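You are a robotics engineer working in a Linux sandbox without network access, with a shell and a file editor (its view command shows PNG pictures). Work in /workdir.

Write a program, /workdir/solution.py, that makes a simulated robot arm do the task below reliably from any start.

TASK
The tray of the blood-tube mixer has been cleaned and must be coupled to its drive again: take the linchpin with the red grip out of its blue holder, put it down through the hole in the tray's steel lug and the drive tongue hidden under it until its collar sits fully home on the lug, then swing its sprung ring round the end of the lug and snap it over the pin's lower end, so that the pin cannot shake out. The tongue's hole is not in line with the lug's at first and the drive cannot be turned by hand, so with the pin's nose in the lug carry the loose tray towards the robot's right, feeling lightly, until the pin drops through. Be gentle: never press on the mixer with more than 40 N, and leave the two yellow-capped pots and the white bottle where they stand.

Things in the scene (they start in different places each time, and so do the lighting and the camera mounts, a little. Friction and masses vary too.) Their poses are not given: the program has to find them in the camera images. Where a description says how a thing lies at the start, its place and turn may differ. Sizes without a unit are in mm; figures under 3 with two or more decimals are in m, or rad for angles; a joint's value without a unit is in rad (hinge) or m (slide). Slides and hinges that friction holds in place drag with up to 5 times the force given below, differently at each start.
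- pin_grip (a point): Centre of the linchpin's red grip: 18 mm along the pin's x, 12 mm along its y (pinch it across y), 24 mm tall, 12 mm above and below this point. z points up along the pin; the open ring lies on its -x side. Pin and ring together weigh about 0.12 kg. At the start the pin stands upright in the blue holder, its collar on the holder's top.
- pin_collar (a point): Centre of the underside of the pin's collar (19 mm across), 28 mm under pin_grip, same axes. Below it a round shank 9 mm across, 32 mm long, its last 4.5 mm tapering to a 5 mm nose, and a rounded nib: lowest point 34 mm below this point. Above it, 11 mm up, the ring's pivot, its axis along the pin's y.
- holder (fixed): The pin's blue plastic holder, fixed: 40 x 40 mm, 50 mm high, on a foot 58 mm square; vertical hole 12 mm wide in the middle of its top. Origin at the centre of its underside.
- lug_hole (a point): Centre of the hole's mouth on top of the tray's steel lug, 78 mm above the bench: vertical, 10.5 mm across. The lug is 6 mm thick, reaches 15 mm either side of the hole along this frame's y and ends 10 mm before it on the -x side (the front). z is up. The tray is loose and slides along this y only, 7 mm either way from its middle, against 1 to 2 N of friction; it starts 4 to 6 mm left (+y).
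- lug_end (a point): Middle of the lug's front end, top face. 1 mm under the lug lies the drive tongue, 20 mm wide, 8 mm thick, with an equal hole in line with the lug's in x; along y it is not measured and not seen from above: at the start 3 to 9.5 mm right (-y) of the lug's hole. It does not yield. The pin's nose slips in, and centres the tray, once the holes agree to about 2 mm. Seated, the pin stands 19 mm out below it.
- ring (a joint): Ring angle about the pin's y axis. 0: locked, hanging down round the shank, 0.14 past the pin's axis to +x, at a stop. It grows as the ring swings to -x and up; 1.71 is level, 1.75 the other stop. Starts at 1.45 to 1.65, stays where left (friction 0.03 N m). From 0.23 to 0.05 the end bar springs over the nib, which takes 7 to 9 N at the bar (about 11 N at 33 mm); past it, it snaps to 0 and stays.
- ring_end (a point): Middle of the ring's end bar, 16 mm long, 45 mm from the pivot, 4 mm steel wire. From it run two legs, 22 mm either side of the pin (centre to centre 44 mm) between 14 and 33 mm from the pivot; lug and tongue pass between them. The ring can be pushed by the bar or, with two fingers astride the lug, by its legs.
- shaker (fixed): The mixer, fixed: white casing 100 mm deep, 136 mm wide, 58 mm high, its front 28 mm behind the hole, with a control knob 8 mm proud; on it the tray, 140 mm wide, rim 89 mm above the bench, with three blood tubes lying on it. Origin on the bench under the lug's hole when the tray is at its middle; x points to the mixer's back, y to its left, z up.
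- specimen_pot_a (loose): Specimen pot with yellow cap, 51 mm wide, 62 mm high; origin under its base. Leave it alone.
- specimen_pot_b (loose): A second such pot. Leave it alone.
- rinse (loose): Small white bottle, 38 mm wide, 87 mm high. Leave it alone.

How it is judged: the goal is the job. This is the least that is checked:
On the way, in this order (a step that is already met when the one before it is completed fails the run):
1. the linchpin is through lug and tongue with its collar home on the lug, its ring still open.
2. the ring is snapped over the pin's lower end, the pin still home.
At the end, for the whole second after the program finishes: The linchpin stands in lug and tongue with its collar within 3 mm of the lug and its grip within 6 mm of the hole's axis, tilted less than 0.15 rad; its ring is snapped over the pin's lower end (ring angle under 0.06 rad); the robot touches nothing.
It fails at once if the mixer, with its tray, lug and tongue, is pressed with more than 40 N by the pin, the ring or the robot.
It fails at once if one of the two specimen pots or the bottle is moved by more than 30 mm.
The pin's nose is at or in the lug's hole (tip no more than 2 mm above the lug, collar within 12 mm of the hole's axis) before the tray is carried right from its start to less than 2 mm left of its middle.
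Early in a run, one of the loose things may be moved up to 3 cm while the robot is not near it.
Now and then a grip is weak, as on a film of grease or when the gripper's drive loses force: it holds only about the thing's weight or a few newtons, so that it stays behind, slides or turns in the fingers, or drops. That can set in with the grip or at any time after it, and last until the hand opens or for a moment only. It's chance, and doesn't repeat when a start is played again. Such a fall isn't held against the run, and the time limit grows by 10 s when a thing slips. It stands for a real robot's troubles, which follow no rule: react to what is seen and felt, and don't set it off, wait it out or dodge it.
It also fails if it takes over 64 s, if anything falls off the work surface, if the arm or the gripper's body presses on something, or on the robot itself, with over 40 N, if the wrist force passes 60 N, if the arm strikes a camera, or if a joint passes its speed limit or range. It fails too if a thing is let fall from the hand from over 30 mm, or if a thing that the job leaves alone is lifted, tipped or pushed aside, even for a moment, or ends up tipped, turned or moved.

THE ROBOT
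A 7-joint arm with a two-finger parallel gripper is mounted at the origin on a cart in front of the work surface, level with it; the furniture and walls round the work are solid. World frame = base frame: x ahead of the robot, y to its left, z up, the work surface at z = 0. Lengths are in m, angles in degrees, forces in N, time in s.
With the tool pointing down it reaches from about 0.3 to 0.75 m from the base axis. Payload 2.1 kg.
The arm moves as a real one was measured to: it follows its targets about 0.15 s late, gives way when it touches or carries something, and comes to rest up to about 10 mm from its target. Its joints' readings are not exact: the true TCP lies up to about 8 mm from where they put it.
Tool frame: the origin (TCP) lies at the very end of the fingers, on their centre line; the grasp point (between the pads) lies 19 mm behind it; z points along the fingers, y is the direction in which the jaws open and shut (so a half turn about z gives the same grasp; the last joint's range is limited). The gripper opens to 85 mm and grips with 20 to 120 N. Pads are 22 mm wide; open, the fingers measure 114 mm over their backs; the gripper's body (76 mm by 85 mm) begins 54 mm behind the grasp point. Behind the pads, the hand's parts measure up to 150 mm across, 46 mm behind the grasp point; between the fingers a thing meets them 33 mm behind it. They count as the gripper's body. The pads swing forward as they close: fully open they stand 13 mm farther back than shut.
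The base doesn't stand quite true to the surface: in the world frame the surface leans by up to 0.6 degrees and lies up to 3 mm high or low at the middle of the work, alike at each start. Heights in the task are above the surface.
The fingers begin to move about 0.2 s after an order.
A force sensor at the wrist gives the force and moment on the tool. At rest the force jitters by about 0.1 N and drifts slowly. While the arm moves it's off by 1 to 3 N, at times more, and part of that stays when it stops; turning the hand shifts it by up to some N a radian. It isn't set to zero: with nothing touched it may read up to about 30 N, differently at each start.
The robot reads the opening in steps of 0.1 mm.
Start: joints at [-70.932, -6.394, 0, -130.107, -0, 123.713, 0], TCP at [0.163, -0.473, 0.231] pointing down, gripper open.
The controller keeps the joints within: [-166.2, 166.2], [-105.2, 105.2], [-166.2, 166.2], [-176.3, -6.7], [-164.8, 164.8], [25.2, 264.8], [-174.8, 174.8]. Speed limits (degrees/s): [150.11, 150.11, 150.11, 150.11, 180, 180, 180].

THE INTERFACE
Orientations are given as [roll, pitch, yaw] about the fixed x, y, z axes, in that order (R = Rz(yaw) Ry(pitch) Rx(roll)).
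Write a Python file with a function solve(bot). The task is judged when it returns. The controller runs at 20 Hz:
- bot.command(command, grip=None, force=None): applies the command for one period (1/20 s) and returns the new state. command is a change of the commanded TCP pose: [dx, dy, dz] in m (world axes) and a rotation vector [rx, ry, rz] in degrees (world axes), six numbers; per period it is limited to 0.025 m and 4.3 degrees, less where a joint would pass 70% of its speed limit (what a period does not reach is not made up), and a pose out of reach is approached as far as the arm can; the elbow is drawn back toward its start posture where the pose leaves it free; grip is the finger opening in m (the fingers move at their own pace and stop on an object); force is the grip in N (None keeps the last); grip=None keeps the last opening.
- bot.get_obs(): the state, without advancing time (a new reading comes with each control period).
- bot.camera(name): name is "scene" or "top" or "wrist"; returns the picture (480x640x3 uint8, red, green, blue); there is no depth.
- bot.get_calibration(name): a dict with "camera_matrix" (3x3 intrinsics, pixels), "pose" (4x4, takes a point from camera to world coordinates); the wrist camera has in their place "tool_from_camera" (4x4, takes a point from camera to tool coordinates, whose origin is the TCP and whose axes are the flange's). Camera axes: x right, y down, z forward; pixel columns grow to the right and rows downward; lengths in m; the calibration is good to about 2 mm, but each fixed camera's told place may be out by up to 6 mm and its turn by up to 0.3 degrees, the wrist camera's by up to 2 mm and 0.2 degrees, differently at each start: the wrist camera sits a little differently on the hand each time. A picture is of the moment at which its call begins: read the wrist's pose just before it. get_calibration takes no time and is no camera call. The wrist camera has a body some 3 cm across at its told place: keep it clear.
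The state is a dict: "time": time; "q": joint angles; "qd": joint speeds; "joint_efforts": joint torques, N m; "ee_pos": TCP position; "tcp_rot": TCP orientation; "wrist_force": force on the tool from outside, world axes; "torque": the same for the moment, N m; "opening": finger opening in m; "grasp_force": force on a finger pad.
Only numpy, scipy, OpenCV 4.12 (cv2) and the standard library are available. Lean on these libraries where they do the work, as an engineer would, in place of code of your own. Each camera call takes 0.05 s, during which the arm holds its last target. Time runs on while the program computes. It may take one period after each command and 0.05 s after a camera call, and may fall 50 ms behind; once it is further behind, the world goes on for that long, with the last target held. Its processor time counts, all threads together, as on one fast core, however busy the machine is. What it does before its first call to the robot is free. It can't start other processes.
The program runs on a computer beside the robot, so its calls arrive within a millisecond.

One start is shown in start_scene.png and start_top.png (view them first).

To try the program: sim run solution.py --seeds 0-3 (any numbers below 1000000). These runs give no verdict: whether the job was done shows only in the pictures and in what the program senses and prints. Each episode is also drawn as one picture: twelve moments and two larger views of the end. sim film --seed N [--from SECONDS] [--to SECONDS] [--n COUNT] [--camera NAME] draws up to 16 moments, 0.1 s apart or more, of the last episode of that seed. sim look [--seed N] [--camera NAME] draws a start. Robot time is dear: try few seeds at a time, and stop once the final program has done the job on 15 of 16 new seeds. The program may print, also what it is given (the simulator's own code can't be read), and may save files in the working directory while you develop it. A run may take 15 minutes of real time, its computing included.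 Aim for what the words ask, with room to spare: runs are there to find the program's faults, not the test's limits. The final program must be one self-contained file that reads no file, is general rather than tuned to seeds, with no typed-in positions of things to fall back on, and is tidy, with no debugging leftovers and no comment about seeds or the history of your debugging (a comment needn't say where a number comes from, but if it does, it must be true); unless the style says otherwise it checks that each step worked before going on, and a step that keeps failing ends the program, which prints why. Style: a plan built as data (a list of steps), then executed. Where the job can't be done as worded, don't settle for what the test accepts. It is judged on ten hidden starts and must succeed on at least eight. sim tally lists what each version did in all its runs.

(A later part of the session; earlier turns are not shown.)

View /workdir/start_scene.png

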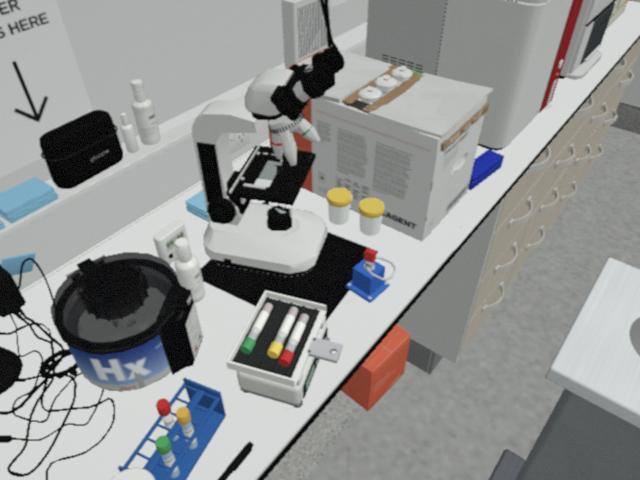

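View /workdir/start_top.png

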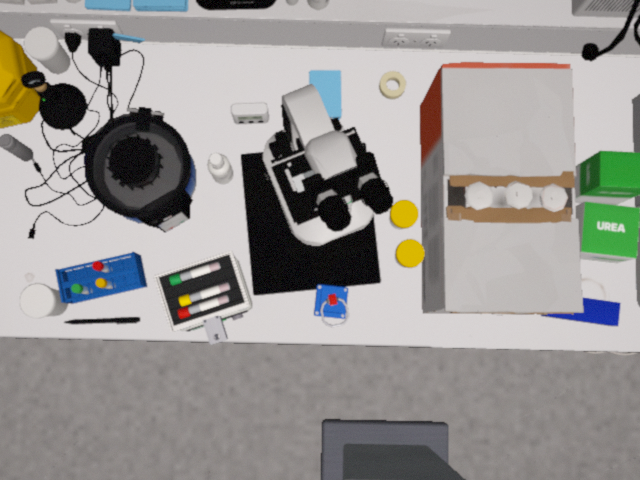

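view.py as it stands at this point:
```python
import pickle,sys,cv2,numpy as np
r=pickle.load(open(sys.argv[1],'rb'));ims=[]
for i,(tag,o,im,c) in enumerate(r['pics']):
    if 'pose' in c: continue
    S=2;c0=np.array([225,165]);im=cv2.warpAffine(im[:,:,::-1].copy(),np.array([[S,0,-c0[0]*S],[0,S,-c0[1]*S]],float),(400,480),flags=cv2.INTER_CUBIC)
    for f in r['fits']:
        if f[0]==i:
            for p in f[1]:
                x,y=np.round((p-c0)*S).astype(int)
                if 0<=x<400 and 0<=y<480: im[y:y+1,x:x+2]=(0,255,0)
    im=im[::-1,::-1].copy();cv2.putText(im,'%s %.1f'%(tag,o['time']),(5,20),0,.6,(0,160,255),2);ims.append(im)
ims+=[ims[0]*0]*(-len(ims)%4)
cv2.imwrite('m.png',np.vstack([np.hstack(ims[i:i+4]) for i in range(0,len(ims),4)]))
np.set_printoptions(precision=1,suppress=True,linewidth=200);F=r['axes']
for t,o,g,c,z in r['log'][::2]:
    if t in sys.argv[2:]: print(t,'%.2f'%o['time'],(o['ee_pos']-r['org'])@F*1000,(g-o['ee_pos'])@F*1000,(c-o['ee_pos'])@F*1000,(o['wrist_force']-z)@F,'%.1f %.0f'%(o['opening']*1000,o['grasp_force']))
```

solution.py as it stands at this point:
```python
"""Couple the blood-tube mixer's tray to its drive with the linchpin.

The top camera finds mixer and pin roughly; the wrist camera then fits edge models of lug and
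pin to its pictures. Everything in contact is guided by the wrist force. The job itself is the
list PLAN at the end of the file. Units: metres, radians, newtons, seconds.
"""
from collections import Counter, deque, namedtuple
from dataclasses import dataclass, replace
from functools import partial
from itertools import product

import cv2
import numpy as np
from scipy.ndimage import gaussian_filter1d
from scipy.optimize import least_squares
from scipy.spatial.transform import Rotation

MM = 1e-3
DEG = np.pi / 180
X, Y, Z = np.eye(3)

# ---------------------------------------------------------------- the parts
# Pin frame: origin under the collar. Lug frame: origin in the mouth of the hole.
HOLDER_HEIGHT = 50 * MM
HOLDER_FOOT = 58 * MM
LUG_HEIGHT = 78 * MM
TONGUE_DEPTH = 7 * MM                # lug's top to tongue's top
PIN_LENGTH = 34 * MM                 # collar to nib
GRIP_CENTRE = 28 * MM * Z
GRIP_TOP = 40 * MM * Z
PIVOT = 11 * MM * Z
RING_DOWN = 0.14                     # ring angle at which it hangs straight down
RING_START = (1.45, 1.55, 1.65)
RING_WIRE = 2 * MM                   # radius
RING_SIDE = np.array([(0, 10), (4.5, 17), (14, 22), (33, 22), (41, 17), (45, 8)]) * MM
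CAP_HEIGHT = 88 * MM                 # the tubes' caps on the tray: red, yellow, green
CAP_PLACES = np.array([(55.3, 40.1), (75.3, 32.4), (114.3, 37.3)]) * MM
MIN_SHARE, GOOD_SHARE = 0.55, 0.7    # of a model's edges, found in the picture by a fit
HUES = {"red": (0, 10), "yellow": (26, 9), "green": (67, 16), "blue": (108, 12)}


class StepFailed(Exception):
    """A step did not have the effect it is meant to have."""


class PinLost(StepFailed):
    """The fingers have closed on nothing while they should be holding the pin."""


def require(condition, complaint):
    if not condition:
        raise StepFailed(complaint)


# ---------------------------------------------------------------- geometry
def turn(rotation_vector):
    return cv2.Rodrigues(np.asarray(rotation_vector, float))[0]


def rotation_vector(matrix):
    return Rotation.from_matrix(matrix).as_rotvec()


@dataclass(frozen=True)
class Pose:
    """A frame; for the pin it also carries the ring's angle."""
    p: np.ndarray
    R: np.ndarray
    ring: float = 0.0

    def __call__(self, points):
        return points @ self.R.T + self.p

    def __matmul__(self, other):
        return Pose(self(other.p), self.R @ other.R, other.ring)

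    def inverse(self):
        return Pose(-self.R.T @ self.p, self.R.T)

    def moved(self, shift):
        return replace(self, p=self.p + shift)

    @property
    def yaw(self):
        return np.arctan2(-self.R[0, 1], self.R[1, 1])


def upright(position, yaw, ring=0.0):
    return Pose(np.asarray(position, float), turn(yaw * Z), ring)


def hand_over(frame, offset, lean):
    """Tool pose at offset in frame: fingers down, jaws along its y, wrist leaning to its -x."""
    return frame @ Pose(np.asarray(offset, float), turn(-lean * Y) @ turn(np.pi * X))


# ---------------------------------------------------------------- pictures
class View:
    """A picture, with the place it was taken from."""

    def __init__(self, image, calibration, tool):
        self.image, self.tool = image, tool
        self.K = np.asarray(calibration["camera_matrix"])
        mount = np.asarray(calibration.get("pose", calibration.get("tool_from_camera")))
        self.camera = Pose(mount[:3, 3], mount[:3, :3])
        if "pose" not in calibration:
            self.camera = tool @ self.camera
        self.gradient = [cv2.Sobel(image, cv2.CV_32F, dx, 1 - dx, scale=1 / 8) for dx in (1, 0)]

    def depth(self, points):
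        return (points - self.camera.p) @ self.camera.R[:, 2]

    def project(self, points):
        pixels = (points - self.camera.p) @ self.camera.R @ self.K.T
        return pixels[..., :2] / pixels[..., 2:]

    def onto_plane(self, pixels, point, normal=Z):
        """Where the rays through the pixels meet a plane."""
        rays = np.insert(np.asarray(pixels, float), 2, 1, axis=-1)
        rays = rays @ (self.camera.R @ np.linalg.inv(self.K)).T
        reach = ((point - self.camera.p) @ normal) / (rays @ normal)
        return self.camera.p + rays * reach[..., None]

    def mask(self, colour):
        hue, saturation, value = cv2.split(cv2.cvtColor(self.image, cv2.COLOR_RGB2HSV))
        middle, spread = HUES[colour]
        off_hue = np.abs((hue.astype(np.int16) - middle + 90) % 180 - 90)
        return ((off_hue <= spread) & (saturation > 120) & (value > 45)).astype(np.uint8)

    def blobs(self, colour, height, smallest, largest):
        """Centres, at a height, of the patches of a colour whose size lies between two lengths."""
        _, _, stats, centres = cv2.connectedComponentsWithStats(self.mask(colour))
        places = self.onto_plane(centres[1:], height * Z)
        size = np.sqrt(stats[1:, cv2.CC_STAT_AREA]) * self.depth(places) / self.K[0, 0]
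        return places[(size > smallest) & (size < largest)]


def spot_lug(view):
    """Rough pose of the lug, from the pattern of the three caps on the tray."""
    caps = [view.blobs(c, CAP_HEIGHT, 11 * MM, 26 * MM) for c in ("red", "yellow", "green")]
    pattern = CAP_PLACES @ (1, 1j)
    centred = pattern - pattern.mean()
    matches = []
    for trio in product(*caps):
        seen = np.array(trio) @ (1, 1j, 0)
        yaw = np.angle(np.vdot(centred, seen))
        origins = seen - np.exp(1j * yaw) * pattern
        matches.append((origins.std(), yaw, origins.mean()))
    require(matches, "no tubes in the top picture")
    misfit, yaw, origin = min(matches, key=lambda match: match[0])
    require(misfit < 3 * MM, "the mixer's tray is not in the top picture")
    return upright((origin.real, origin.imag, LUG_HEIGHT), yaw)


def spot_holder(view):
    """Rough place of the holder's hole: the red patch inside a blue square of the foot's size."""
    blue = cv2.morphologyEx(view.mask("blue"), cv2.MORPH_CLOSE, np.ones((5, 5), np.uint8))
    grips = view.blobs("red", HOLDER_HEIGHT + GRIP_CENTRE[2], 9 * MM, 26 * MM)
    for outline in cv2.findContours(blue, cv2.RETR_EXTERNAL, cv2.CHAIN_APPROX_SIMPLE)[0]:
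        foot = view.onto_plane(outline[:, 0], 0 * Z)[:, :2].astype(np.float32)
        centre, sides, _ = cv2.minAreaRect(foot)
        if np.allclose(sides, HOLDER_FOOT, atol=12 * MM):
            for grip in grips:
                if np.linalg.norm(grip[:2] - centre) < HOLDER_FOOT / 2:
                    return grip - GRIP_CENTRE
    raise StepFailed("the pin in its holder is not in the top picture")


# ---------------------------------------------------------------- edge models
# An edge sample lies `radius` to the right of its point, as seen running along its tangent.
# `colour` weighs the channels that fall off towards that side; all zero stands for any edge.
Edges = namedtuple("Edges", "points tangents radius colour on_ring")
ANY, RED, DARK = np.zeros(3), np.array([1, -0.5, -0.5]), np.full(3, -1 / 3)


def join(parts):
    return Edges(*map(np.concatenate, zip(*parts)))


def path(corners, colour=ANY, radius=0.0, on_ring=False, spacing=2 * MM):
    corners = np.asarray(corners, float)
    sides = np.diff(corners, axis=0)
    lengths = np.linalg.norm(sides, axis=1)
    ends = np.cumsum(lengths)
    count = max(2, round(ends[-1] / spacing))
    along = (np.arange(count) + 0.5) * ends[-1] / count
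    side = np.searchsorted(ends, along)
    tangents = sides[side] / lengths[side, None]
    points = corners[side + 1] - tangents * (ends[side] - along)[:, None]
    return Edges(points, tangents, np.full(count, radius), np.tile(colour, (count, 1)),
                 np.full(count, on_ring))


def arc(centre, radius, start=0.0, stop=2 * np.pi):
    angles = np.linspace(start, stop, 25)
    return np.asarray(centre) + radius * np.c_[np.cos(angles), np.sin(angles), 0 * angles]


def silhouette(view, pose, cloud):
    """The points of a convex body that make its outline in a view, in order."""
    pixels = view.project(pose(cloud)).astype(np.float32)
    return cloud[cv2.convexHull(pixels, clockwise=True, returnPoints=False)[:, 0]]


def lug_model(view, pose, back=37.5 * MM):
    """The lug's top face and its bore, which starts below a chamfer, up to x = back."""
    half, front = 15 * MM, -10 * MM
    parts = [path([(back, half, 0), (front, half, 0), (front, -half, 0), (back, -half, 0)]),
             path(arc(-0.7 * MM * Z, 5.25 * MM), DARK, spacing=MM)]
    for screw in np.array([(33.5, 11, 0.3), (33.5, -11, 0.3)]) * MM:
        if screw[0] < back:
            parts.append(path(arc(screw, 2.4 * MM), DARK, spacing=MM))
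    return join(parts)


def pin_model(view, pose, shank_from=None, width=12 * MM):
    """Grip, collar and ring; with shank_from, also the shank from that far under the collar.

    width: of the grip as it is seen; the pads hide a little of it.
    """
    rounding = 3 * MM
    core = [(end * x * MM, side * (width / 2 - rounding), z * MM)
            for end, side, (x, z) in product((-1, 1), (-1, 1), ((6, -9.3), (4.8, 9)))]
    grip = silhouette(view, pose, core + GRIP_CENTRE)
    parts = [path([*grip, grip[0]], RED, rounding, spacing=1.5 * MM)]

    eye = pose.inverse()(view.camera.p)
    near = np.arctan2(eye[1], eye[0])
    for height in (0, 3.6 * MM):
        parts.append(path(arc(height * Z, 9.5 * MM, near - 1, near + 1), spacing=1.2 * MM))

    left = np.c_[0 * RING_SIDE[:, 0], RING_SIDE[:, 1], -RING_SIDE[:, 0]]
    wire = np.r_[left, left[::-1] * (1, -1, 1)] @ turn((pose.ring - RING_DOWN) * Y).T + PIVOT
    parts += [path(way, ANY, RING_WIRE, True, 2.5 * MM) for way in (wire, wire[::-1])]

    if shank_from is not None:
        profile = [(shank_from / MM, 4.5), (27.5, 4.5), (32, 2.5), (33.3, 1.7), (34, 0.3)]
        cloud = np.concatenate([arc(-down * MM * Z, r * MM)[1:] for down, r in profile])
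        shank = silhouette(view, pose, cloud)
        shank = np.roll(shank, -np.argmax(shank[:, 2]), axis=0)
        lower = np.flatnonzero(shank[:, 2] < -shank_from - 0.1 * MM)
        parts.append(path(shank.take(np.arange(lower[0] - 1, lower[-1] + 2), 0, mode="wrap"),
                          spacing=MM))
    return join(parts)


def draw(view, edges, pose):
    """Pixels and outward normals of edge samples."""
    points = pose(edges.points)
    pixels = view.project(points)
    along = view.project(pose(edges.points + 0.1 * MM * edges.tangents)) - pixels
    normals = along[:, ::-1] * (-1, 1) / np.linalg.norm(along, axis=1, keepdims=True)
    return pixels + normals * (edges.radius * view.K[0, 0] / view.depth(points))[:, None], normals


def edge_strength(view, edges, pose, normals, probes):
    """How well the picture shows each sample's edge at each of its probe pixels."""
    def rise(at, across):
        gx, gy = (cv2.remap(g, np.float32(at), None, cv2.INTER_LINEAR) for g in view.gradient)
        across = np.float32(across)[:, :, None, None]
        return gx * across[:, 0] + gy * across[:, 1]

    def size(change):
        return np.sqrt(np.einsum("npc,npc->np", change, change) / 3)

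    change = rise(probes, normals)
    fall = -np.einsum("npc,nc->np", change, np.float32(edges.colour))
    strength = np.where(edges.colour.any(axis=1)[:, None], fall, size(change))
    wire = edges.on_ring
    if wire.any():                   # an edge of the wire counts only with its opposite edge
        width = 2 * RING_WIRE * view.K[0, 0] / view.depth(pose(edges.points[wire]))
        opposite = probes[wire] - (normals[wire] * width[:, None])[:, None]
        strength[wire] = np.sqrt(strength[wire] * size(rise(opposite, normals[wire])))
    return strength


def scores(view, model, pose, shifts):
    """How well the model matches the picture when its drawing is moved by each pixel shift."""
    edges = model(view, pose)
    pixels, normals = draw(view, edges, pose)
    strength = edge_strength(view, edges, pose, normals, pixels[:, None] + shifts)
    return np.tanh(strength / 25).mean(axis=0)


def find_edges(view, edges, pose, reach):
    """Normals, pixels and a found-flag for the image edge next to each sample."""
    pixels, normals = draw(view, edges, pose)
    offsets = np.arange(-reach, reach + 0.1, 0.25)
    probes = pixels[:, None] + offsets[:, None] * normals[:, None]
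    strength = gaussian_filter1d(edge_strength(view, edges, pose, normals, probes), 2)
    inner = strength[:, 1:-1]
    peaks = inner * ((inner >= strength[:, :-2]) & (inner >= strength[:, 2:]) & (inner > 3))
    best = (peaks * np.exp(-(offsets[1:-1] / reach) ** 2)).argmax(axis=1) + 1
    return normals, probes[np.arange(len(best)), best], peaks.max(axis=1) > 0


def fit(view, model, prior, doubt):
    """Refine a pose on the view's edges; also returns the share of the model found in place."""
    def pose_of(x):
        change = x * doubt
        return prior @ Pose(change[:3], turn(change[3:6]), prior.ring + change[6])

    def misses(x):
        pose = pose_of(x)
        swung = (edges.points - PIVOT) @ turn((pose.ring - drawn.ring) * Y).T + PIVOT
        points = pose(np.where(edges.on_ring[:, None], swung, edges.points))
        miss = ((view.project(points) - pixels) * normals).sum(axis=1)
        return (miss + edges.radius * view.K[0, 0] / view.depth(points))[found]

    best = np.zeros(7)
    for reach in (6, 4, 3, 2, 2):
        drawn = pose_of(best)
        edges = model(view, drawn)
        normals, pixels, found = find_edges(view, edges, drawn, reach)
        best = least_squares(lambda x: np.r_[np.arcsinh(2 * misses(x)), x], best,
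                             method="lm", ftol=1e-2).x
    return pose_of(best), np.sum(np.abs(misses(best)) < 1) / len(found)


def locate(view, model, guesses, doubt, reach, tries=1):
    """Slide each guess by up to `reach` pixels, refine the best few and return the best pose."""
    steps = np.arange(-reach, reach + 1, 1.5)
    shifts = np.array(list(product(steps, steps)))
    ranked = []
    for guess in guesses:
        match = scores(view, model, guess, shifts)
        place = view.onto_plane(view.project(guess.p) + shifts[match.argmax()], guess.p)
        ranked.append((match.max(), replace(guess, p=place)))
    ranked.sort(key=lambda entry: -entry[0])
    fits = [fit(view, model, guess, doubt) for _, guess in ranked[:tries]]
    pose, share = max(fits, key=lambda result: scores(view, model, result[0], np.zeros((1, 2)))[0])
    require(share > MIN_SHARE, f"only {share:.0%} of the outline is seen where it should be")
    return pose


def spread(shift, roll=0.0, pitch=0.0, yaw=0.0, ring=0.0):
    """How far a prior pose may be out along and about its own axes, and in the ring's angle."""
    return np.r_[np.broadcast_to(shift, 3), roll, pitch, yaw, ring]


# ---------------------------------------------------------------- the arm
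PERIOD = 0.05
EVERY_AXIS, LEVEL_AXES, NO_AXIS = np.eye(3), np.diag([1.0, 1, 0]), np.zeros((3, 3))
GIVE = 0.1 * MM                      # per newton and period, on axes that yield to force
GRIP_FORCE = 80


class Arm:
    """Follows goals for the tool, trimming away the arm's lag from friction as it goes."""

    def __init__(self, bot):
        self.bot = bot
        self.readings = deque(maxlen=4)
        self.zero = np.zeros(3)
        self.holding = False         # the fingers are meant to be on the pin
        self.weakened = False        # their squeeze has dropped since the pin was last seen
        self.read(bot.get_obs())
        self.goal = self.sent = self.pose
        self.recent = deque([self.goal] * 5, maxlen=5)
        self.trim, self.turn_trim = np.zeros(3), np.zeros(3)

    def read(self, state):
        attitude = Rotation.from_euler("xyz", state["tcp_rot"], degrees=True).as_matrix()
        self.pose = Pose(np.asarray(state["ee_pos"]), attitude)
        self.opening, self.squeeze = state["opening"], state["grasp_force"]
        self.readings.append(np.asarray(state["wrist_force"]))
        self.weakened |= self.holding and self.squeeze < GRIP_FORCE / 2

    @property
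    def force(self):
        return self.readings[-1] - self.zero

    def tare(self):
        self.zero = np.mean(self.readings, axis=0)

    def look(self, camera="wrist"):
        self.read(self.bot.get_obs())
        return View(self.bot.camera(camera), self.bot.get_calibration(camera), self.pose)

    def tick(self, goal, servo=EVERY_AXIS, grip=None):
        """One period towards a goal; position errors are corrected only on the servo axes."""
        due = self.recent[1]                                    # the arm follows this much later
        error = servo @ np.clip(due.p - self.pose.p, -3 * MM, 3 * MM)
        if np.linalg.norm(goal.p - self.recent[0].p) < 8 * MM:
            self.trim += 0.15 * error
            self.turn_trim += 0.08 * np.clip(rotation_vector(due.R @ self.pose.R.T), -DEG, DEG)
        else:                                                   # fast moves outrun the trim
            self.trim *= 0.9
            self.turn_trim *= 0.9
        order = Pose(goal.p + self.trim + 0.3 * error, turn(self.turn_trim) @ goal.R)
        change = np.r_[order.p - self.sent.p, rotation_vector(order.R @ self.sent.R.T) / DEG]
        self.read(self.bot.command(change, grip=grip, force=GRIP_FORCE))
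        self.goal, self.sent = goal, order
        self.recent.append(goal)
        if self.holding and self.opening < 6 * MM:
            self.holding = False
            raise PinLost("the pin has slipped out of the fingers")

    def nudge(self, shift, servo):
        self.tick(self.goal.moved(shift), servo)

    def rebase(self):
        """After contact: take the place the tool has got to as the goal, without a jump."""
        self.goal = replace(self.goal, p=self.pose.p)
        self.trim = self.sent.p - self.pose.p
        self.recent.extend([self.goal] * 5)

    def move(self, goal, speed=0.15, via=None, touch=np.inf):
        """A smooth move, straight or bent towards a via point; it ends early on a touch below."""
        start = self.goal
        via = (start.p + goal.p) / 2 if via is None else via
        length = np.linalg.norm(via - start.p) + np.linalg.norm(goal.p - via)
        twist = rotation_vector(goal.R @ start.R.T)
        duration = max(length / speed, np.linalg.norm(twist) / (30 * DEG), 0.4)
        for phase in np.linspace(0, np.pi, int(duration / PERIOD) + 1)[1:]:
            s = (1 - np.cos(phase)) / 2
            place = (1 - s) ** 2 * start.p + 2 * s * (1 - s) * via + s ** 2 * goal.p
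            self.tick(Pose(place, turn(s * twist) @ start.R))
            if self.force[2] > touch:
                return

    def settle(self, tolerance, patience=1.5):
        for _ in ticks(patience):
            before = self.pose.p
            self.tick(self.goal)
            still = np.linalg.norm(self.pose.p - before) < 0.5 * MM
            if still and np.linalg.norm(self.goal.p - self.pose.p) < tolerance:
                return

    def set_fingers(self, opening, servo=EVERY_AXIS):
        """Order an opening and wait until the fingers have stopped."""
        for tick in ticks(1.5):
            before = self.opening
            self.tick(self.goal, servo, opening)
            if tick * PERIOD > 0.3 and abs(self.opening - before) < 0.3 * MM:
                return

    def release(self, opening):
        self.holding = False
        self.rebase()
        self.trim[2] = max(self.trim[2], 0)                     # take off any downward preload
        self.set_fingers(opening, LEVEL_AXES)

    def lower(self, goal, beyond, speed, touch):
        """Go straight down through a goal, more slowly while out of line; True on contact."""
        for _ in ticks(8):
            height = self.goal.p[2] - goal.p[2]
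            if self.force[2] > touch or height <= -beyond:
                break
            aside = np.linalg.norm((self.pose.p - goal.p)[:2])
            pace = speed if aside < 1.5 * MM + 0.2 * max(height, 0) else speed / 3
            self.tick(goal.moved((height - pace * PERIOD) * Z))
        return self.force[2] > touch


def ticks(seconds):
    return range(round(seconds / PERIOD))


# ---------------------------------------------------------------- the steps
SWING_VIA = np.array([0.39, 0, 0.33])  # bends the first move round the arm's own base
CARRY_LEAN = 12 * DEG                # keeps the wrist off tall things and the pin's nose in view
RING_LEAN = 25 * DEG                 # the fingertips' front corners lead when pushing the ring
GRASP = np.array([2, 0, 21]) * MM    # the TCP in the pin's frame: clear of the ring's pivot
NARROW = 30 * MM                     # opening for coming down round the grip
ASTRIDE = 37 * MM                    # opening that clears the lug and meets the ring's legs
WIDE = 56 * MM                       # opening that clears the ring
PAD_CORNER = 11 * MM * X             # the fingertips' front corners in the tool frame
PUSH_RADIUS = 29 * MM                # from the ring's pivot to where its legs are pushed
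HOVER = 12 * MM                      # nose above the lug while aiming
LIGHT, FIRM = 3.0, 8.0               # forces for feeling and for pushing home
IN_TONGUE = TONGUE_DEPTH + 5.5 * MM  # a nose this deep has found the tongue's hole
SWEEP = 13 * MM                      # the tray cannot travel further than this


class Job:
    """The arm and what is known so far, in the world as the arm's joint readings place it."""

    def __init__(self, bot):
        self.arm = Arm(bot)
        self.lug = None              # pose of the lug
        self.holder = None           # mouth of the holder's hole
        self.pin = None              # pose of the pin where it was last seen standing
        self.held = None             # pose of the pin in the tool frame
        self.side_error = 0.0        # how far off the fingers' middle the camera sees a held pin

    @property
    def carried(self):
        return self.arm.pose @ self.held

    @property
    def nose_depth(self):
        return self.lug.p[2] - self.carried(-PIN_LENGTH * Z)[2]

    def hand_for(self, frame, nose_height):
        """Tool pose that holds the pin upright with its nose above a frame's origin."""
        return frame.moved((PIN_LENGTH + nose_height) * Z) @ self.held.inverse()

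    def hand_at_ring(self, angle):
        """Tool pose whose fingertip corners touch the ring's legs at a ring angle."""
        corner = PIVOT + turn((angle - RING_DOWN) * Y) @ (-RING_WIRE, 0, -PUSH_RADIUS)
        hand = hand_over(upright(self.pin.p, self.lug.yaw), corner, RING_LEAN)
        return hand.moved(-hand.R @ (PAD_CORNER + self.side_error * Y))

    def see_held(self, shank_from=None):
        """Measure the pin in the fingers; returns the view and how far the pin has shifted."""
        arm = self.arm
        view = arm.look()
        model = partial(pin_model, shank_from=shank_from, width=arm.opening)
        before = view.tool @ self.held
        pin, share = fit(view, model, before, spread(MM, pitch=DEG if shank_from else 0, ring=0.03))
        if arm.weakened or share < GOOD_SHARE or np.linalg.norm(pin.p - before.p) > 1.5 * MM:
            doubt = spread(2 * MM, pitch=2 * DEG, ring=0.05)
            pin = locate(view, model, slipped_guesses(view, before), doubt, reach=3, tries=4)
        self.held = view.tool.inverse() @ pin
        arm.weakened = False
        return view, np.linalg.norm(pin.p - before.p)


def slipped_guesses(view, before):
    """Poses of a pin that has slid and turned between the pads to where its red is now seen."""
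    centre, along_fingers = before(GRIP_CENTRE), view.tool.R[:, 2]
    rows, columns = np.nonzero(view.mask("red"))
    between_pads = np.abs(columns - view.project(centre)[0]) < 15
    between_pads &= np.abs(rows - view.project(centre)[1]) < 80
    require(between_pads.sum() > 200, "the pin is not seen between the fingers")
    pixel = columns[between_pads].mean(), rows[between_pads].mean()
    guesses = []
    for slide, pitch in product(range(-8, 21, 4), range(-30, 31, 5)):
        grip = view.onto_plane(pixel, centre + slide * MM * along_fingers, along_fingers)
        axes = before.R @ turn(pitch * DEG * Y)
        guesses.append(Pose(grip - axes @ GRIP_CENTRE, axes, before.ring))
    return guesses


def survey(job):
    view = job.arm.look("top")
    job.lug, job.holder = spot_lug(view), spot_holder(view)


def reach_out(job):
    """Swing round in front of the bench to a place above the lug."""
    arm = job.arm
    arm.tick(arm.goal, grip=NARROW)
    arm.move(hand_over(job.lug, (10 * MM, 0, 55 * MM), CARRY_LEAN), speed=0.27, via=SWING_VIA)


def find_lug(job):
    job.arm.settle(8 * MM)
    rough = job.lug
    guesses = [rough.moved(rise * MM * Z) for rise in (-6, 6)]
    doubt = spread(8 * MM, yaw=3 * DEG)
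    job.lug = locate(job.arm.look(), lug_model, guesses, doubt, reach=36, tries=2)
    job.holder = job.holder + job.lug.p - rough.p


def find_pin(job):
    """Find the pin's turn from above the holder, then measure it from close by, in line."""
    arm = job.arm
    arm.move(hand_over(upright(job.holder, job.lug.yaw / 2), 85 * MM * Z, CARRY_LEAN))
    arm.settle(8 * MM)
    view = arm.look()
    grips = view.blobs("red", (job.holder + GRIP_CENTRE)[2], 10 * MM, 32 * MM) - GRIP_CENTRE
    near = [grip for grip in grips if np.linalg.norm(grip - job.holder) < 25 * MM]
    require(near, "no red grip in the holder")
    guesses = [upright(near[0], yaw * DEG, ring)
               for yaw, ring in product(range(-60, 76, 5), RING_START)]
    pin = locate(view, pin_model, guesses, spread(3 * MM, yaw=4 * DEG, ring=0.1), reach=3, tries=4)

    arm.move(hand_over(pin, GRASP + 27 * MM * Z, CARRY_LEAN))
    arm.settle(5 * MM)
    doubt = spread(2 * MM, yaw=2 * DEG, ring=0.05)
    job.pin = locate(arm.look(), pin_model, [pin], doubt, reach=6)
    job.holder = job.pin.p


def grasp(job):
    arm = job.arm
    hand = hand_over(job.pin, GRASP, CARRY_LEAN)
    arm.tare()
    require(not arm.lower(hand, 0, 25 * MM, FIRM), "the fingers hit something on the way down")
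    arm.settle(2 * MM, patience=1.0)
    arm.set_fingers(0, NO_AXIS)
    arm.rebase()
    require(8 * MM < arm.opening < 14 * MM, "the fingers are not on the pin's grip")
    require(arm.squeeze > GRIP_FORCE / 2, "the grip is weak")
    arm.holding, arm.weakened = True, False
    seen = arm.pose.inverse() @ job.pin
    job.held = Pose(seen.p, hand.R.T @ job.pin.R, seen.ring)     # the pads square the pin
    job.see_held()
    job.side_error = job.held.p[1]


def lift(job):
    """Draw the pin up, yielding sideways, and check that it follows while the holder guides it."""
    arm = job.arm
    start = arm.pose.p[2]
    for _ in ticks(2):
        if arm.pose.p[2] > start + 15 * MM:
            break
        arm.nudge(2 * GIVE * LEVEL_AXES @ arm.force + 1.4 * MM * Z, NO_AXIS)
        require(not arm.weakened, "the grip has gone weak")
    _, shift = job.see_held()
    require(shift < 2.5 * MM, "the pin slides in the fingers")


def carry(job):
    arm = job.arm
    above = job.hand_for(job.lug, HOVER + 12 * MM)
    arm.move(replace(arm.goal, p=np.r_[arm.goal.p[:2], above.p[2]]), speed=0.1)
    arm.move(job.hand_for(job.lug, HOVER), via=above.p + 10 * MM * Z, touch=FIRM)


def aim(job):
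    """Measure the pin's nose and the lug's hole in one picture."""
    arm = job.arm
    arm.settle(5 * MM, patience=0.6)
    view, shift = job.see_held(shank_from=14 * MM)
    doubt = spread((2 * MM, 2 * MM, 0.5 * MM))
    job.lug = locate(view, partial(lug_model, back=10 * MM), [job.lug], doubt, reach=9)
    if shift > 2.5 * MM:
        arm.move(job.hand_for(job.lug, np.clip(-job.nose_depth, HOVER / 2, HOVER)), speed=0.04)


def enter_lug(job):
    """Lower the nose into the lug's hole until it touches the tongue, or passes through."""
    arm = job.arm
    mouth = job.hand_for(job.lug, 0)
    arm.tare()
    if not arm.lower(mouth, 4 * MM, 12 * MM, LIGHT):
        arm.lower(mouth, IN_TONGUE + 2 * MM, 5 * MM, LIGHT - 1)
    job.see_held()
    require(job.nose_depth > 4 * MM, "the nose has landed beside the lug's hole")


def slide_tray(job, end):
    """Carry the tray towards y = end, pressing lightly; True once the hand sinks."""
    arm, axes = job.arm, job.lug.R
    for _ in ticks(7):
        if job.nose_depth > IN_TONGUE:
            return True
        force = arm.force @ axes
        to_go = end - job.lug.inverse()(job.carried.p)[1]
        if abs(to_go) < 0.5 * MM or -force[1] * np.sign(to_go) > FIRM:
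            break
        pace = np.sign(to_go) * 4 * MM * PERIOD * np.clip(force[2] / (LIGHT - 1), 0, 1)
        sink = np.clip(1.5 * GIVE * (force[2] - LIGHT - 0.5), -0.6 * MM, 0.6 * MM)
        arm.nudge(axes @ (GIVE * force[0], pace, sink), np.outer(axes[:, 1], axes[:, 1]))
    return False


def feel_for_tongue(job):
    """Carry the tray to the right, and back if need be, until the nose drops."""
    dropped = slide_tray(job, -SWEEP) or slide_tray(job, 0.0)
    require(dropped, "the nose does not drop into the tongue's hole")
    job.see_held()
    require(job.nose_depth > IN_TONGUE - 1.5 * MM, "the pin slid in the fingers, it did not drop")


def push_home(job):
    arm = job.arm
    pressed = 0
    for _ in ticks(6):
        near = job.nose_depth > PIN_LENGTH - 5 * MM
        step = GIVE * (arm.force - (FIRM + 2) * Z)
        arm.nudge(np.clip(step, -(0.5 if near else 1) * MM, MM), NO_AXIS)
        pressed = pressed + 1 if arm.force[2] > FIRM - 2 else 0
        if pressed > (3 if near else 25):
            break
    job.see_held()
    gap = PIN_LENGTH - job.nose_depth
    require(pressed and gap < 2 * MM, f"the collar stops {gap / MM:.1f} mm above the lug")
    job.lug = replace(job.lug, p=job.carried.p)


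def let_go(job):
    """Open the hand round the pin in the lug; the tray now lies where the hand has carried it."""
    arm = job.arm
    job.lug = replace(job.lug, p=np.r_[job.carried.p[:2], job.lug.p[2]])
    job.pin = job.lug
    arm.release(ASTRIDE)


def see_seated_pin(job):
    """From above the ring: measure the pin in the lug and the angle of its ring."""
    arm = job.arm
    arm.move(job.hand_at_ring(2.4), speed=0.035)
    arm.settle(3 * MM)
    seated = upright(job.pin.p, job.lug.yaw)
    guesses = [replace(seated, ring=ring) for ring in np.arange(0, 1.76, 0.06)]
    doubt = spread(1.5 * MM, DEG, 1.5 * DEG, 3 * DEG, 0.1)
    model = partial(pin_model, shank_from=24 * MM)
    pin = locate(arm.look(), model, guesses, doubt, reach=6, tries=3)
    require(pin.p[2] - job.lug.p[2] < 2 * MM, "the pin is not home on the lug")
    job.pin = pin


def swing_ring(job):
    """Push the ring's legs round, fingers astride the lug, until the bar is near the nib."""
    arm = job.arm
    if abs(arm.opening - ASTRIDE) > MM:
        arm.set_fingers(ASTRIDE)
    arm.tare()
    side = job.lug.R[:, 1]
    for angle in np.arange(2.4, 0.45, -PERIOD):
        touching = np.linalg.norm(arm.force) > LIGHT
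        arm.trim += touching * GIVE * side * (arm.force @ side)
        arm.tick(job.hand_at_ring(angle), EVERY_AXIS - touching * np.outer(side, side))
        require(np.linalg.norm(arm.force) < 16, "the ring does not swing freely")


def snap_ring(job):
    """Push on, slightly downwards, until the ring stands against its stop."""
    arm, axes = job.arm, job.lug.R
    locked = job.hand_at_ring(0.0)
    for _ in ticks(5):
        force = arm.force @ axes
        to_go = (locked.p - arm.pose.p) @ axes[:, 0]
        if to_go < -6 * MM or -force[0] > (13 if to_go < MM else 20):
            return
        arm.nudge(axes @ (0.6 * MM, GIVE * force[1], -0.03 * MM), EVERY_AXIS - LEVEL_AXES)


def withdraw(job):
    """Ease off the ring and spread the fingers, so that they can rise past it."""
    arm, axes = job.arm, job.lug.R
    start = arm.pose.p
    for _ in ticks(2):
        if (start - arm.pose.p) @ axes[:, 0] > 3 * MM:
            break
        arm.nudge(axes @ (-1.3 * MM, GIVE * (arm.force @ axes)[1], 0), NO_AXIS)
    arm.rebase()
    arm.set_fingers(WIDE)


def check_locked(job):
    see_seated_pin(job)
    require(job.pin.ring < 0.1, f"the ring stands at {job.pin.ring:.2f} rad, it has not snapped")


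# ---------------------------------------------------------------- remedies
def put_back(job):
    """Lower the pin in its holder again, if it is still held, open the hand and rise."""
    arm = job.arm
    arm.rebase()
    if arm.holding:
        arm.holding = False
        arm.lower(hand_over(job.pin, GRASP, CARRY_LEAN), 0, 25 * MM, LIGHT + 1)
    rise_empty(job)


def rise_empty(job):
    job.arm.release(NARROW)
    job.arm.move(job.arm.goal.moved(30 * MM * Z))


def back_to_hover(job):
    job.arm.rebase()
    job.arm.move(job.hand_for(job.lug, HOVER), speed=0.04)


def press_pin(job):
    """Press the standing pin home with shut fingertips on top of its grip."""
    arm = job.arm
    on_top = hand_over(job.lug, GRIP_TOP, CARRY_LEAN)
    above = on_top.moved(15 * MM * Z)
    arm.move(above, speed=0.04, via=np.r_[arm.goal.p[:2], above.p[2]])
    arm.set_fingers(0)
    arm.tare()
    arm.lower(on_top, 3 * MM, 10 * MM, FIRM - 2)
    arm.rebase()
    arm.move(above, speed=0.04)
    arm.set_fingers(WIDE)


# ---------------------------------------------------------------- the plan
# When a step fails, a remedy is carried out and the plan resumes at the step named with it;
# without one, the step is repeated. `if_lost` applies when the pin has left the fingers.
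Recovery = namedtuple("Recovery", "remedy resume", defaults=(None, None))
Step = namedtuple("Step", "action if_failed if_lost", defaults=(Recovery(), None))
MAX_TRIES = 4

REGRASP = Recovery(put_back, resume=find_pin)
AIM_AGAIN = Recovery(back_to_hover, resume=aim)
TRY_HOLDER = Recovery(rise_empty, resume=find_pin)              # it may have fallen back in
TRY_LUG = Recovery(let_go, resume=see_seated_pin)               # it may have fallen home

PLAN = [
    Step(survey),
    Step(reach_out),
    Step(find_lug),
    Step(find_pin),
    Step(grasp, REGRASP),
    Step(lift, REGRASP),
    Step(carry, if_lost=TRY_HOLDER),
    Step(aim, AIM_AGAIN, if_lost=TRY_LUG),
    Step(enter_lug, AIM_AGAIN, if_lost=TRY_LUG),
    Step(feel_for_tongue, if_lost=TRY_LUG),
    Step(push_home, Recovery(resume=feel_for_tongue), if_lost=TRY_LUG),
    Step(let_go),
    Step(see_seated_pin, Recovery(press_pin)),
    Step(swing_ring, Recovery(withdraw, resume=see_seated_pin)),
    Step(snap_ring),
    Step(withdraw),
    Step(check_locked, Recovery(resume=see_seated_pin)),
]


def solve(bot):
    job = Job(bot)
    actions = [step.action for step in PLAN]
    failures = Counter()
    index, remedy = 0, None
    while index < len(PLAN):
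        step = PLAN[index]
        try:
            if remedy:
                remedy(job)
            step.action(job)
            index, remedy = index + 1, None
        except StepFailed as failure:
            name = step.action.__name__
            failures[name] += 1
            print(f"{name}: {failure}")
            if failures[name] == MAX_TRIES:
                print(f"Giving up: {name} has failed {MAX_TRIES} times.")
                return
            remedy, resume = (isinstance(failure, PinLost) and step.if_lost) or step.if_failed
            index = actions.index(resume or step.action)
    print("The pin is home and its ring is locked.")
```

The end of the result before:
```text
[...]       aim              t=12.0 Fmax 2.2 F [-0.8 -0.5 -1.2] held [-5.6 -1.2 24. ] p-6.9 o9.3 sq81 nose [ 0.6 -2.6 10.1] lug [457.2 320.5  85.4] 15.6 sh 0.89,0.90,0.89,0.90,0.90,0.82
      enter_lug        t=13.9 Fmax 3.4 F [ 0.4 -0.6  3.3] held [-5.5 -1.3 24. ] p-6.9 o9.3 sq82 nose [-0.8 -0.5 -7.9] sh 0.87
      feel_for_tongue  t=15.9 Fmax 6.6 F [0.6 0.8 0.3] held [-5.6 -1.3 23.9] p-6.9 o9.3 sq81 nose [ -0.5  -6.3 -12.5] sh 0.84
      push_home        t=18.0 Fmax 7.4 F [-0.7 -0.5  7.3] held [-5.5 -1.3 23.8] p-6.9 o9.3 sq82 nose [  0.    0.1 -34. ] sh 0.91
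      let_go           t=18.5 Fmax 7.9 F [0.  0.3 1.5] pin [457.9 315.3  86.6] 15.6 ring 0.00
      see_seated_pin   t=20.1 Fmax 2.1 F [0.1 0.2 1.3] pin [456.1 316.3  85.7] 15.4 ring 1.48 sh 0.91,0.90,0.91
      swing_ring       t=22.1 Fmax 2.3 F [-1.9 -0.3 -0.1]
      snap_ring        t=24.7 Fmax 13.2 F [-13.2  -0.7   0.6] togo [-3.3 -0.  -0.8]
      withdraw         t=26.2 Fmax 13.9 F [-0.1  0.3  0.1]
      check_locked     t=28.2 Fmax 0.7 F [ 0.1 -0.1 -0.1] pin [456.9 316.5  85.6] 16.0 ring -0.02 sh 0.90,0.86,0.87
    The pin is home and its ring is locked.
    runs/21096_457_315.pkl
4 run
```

```bash
cd /workdir; python3 view.py runs/21100*.pkl grasp | tail -9; python3 - <<'E'
import pickle,numpy as np
r=pickle.load(open('runs/21100_477_362.pkl','rb'))
for l in r['log']:
    if l[0]=='grasp' and np.linalg.norm(l[1]['wrist_force']-l[4])>2: print(l[1]['time'],l[1]['wrist_force']-l[4],l[1]['opening'])
s=open('part2.py').read()
def rep(a,b):
    global s
    assert s.count(a)==1,(s.count(a),a); s=s.replace(a,b)
rep('''    pin = locate(arm.look(), model, guesses, doubt, reach=6, tries=3)
''','''    try:
        pin = locate(arm.look(), model, guesses, doubt, reach=6, tries=3)
    except StepFailed as failure:
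        raise PinLost(f"no pin is seen in the lug ({failure})") from None
''')
rep("Step(see_seated_pin, Recovery(press_pin)),","Step(see_seated_pin, Recovery(press_pin), if_lost=Recovery()),")
rep("`if_lost` applies when the pin has left the fingers.","`if_lost` applies when the pin has gone from its place.")
open('part2.py','w').write(s)
s=open('part1.py').read()
rep('"""The fingers have closed on nothing while they should be holding the pin."""','"""The pin is no longer in the fingers, or in the lug."""')
open('part1.py','w').write(s)
E
cat > fault.py <<'E'

# ---- dev fault injection
_cmd=_Bot.command; _st={'n':0,'g':None,'done':False}
def _command(s,c,grip=None,force=None):
    j=_rec['job']; tag=_rec['tag']
    if MODE[0]=='loose':
        if tag==MODE[1]: _st['n']+=1
        if grip is not None and _st['g']: _st['done']=True
        if _st['n']>=MODE[2] and not _st['done']:
            if _st['g'] is None: _st['g']=.0113
            elif _st['n']>MODE[2]+6 or tag!=MODE[1]: _st['g']+=np.clip((j.arm.squeeze-MODE[3])*6e-6,-2e-5,3e-5)
            grip=_st['g']
    return _cmd(s,c,grip=grip,force=force)
_Bot.command=_command
if MODE[0]=='ring':
    _i=[s.action.__name__ for s in PLAN].index('snap_ring'); _real=PLAN[_i].action
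    def snap_once(job):
        if _st['done']: _real(job)
        _st['done']=True
    PLAN[_i]=PLAN[_i]._replace(action=snap_once)
    _i=[s.action.__name__ for s in PLAN].index('let_go'); _lg=PLAN[_i].action
    def let_go_press(job): _lg(job); job.arm.move(job.hand_at_ring(2.4),speed=.035); _W(press_pin)(job)
    PLAN[_i]=PLAN[_i]._replace(action=let_go_press)
E
cat part1.py part2.py > solution.py
mk(){ (cat solution.py hook.py; echo "MODE=$2"; cat fault.py) > $1; }
mk f1.py "('loose','carry',12,1.2)"; mk f2.py "('loose','enter_lug',25,0.5)"; mk f3.py "('ring',)"
for i in 1 2 3; do sim run f$i.py --seeds 3$i | grep -v -e survey -e reach_out -e drawn -e find_; done
```

```text
grasp 8.68 [-106.4 -200.7    0.6] [-0.3  0.6 -2.5] [ 7.5  1.5 -3.8] [0.  0.  0.2] 30.1 0
grasp 8.78 [-106.1 -200.9   -1.6] [-0.6  0.8 -2.8] [ 7.1  1.9 -4.2] [-0.3  0.1  0.1] 30.1 0
grasp 8.88 [-106.  -200.9   -4. ] [-0.7  0.7 -2.8] [ 6.7  2.1 -4.4] [-0.2  0.4  0.6] 30.1 0
grasp 8.98 [-105.9 -200.6   -6.7] [-0.8  0.5 -1.5] [ 6.4  2.1 -3.1] [-0.1  0.1  0.4] 30.1 0
grasp 9.08 [-105.9 -200.4   -8.7] [-0.8  0.3  0.6] [ 6.1  2.  -1.1] [0.2 0.3 0.1] 30.1 0
grasp 9.18 [-105.7 -200.3   -9.3] [-1.1  0.2  1.2] [ 5.7  1.9 -0.2] [-0.1  0.3  0.1] 30.1 0
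grasp 9.28 [-105.3 -200.3   -9.1] [-1.4  0.2  1. ] [ 5.6  1.9 -0.6] [0.1 0.2 0.4] 30.1 0
grasp 9.38 [-105.1 -200.4   -9. ] [-1.6  0.3  0.9] [ 5.4  2.  -0.7] [-0.   0.3  0.3] 24.1 0
grasp 9.48 [-104.9 -200.5   -8.9] [-1.8  0.4  0.8] [ 5.1  2.  -0.8] [-1.2  0.3  5.1] 10.0 73
9.4833 [-1.16748506 -0.19252388  5.09569776] 0.009975000000000001
seed 31: ran (15.66 s, 0.56 s of it while the program computed)
  peaks (forces smoothed over 0.04 s; joint_speed as a share of its limit): {'wrist_N': 4.08, 'joint_speed': 0.39}
  printed:
      grasp            t=9.1 Fmax 7.5 F [-0.6  0.2  1.1] held [-6.  -2.4 18.9] p-9.2 o10.0 sq79 sh 0.82,0.83,0.85,0.74,0.87
      lift             t=10.1 Fmax 4.4 F [-2.1  0.1 -1.5] held [-6.1 -2.4 18.9] p-9.2 o10.0 sq79 sh 0.76
      carry            t=12.4 Fmax 2.8 F [-0.4 -0.3 -1.2] WEAK
      aim              t=12.9 Fmax 0.5 F [-0.1  0.  -0.1] held [-6.1 -2.4 18.9] p-9.2 o12.0 sq0 nose [ 1.7 -1.2 13.2] lug [406.9 334.4  82.4] 22.1 sh 0.29,0.48,0.45,0.45,0.56 WEAK
    aim: only 45% of the outline is seen where it should be
      back_to_hover    t=13.3 Fmax 0.5 F [-0.4 -0.1 -0.1] WEAK
      aim              t=13.4 Fmax 0.5 F [-0.3 -0.1 -0.4] held [-6.1 -2.4 18.9] p-9.2 o12.0 sq0 nose [ 0.4 -0.4 12.3] lug [406.9 334.4  82.4] 22.1 sh 0.13 WEAK
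    aim: the pin is not seen between the fingers
      back_to_hover    t=13.8 Fmax 0.4 F [-0.3 -0.2  0. ] WEAK
      aim              t=13.9 Fmax 0.3 F [-0.3 -0.1 -0.1] held [-6.1 -2.4 18.9] p-9.2 o11.8 sq0 nose [ 0.3 -0.2 12.1] lug [406.9 334.4  82.4] 22.1 sh 0.13 WEAK
    aim: the pin is not seen between the fingers
      back_to_hover    t=14.3 Fmax 0.4 F [-0.3 -0.2 -0. ] WEAK
      aim              t=14.4 Fmax 0.2 F [-0.2  0.  -0. ] held [-6.1 -2.4 18.9] p-9.2 o11.8 sq0 nose [ 0.  -0.1 12. ] lug [406.9 334.4  82.4] 22.1 sh 0.13 WEAK
    aim: the pin is not seen between the fingers
    Giving up: aim has failed 4 times.
    runs/21174_406_334.pkl
1 run
seed 32: ran (31.24 s, 1.14 s of it while the program computed)
  peaks (forces smoothed over 0.04 s; joint_speed as a share of its limit): {'wrist_N': 12.5, 'joint_speed': 0.46}
  printed:
      grasp            t=8.8 Fmax 3.4 F [-0.5 -0.2  0. ] held [-6.8 -0.8 18.9] p-12.0 o9.8 sq79 sh 0.93
      lift             t=9.9 Fmax 5.1 F [-1.6  0.2 -1.8] held [-6.9 -0.8 18.9] p-12.0 o9.8 sq79 sh 0.90
      carry            t=11.6 Fmax 3.7 F [ 0.2 -0.3 -1.5] WEAK
      aim              t=12.7 Fmax 1.9 F [ 0.1 -0.1 -1.4] held [-6.6 -0.7 22.6] p-9.3 o9.6 sq81 nose [ 5.3 -0.7  9.6] lug [426.7 337.   83.8] 19.1 sh 0.88,0.86,0.84,0.74,0.87,0.93
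      enter_lug        t=15.2 Fmax 2.5 F [0.7 0.  2.4] held [-6.6 -0.7 22. ] p-8.7 o11.7 sq12 nose [-0.8 -0.4 -7.6] sh 0.82,0.88,0.82,0.86,0.82 WEAK
      feel_for_tongue  t=17.3 Fmax 4.6 F [0.7 0.4 0.4] held [-7.1 -1.7 21.8] p-9.6 o12.5 sq1 nose [ -0.6  -5.7 -12.5] sh 0.68,0.66,0.61,0.67,0.68 WEAK
      push_home        t=20.1 Fmax 7.6 F [-1.3 -0.3  7.4] held [-6.4 -0.6 12.9] p-8.5 o12.5 sq3 nose [  0.5   0.1 -34. ] sh 0.56,0.83,0.85,0.84,0.90 WEAK
      let_go           t=20.6 Fmax 8.2 F [0.3 0.  1.5] pin [427.8 333.1  85.5] 19.1 ring 0.00
      see_seated_pin   t=22.2 Fmax 1.9 F [-0.2  0.   1.2] pin [426.6 333.6  84.5] 18.7 ring 1.51 sh 0.89,0.89,0.88
      swing_ring       t=24.1 Fmax 5.5 F [-5.  -0.6  0.8]
      snap_ring        t=26.5 Fmax 15.7 F [-15.6   1.   -1.7] togo [-3.8 -0.  -2.3]
      withdraw         t=27.9 Fmax 12.6 F [ 0.2 -0.1  0.1]
      check_locked     t=29.9 Fmax 0.8 F [ 0.3 -0.  -0.1] pin [426.4 333.3  84.3] 18.9 ring -0.01 sh 0.93,0.84,0.92
    The pin is home and its ring is locked.
    runs/21269_427_333.pkl
1 run
seed 33: ran (44.66 s, 0.76 s of it while the program computed)
  peaks (forces smoothed over 0.04 s; joint_speed as a share of its limit): {'wrist_N': 14.22, 'joint_speed': 0.45}
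  printed:
      grasp            t=9.2 Fmax 3.2 F [-0.2  0.2  0.7] held [-6.6 -1.1 20.1] p-10.8 o9.8 sq80 sh 0.92,0.95,0.93,0.94,0.73
      lift             t=10.3 Fmax 4.5 F [-1.2  0.3 -2. ] held [-6.6 -1.  20.5] p-10.8 o9.8 sq80 sh 0.91
      carry            t=12.6 Fmax 3.6 F [ 0.4 -0.  -1.4]
      aim              t=12.9 Fmax 1.5 F [ 0.2  0.  -1. ] held [-6.7 -1.1 20.5] p-11.5 o9.8 sq79 nose [-0.5  1.1 11.4] lug [410.2 361.9  82.5] 18.1 sh 0.91,0.93
      enter_lug        t=15.8 Fmax 2.2 F [-0.6 -0.3  2.1] held [-6.7 -1.1 20.6] p-11.5 o9.8 sq80 nose [ 0.2 -0.1 -7.8] sh 0.91
      feel_for_tongue  t=18.0 Fmax 7.3 F [ 1.3 -0.4  0.5] held [-6.5 -1.1 20.8] p-11.5 o9.8 sq80 nose [ -1.2  -6.7 -12.9] sh 0.92
      push_home        t=19.9 Fmax 8.3 F [-1.6 -0.9  8.1] held [-6.7 -1.1 20.1] p-11.5 o9.8 sq81 nose [  0.1   0.1 -34. ] sh 0.93
      let_go           t=20.4 Fmax 9.5 F [-0.1 -0.2  1.1] pin [411.3 356.1  83.9] 18.1 ring 0.00
      press_pin        t=26.4 Fmax 4.9 F [ 0.2 -0.  -0.3] WEAK
      see_seated_pin   t=28.2 Fmax 1.5 F [-0.1  0.2 -0.3] pin [411.3 356.1  82.6] 17.9 ring 1.43 sh 0.87,0.95,0.92
      swing_ring       t=30.6 Fmax 2.4 F [-1.8  0.1  0.1]
      withdraw         t=31.8 Fmax 2.1 F [-0.2  0.  -0.1]
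      check_locked     t=33.8 Fmax 0.9 F [ 0.  -0.1 -0. ] pin [411.5 356.   82.3] 17.1 ring 0.66 sh 0.93,0.92,0.93
    check_locked: the ring stands at 0.66 rad, it has not snapped
      see_seated_pin   t=34.4 Fmax 0.2 F [ 0.1  0.2 -0.1] pin [411.3 355.9  82.5] 16.7 ring 0.66 sh 0.93,0.91,0.93
      swing_ring       t=36.8 Fmax 0.9 F [-0.3 -0.1  0. ]
      snap_ring        t=39.7 Fmax 13.4 F [-13.3  -0.9   0.9] togo [-4.1  0.6 -0.6]
      withdraw         t=41.3 Fmax 14.5 F [ 0.  -0.   0.1]
      check_locked     t=43.4 Fmax 1.0 F [ 0.2 -0.2 -0.1] pin [411.4 355.9  82.5] 18.0 ring -0.01 sh 0.94,0.87,0.92
    The pin is home and its ring is locked.
    runs/21385_411_356.pkl
1 run
```

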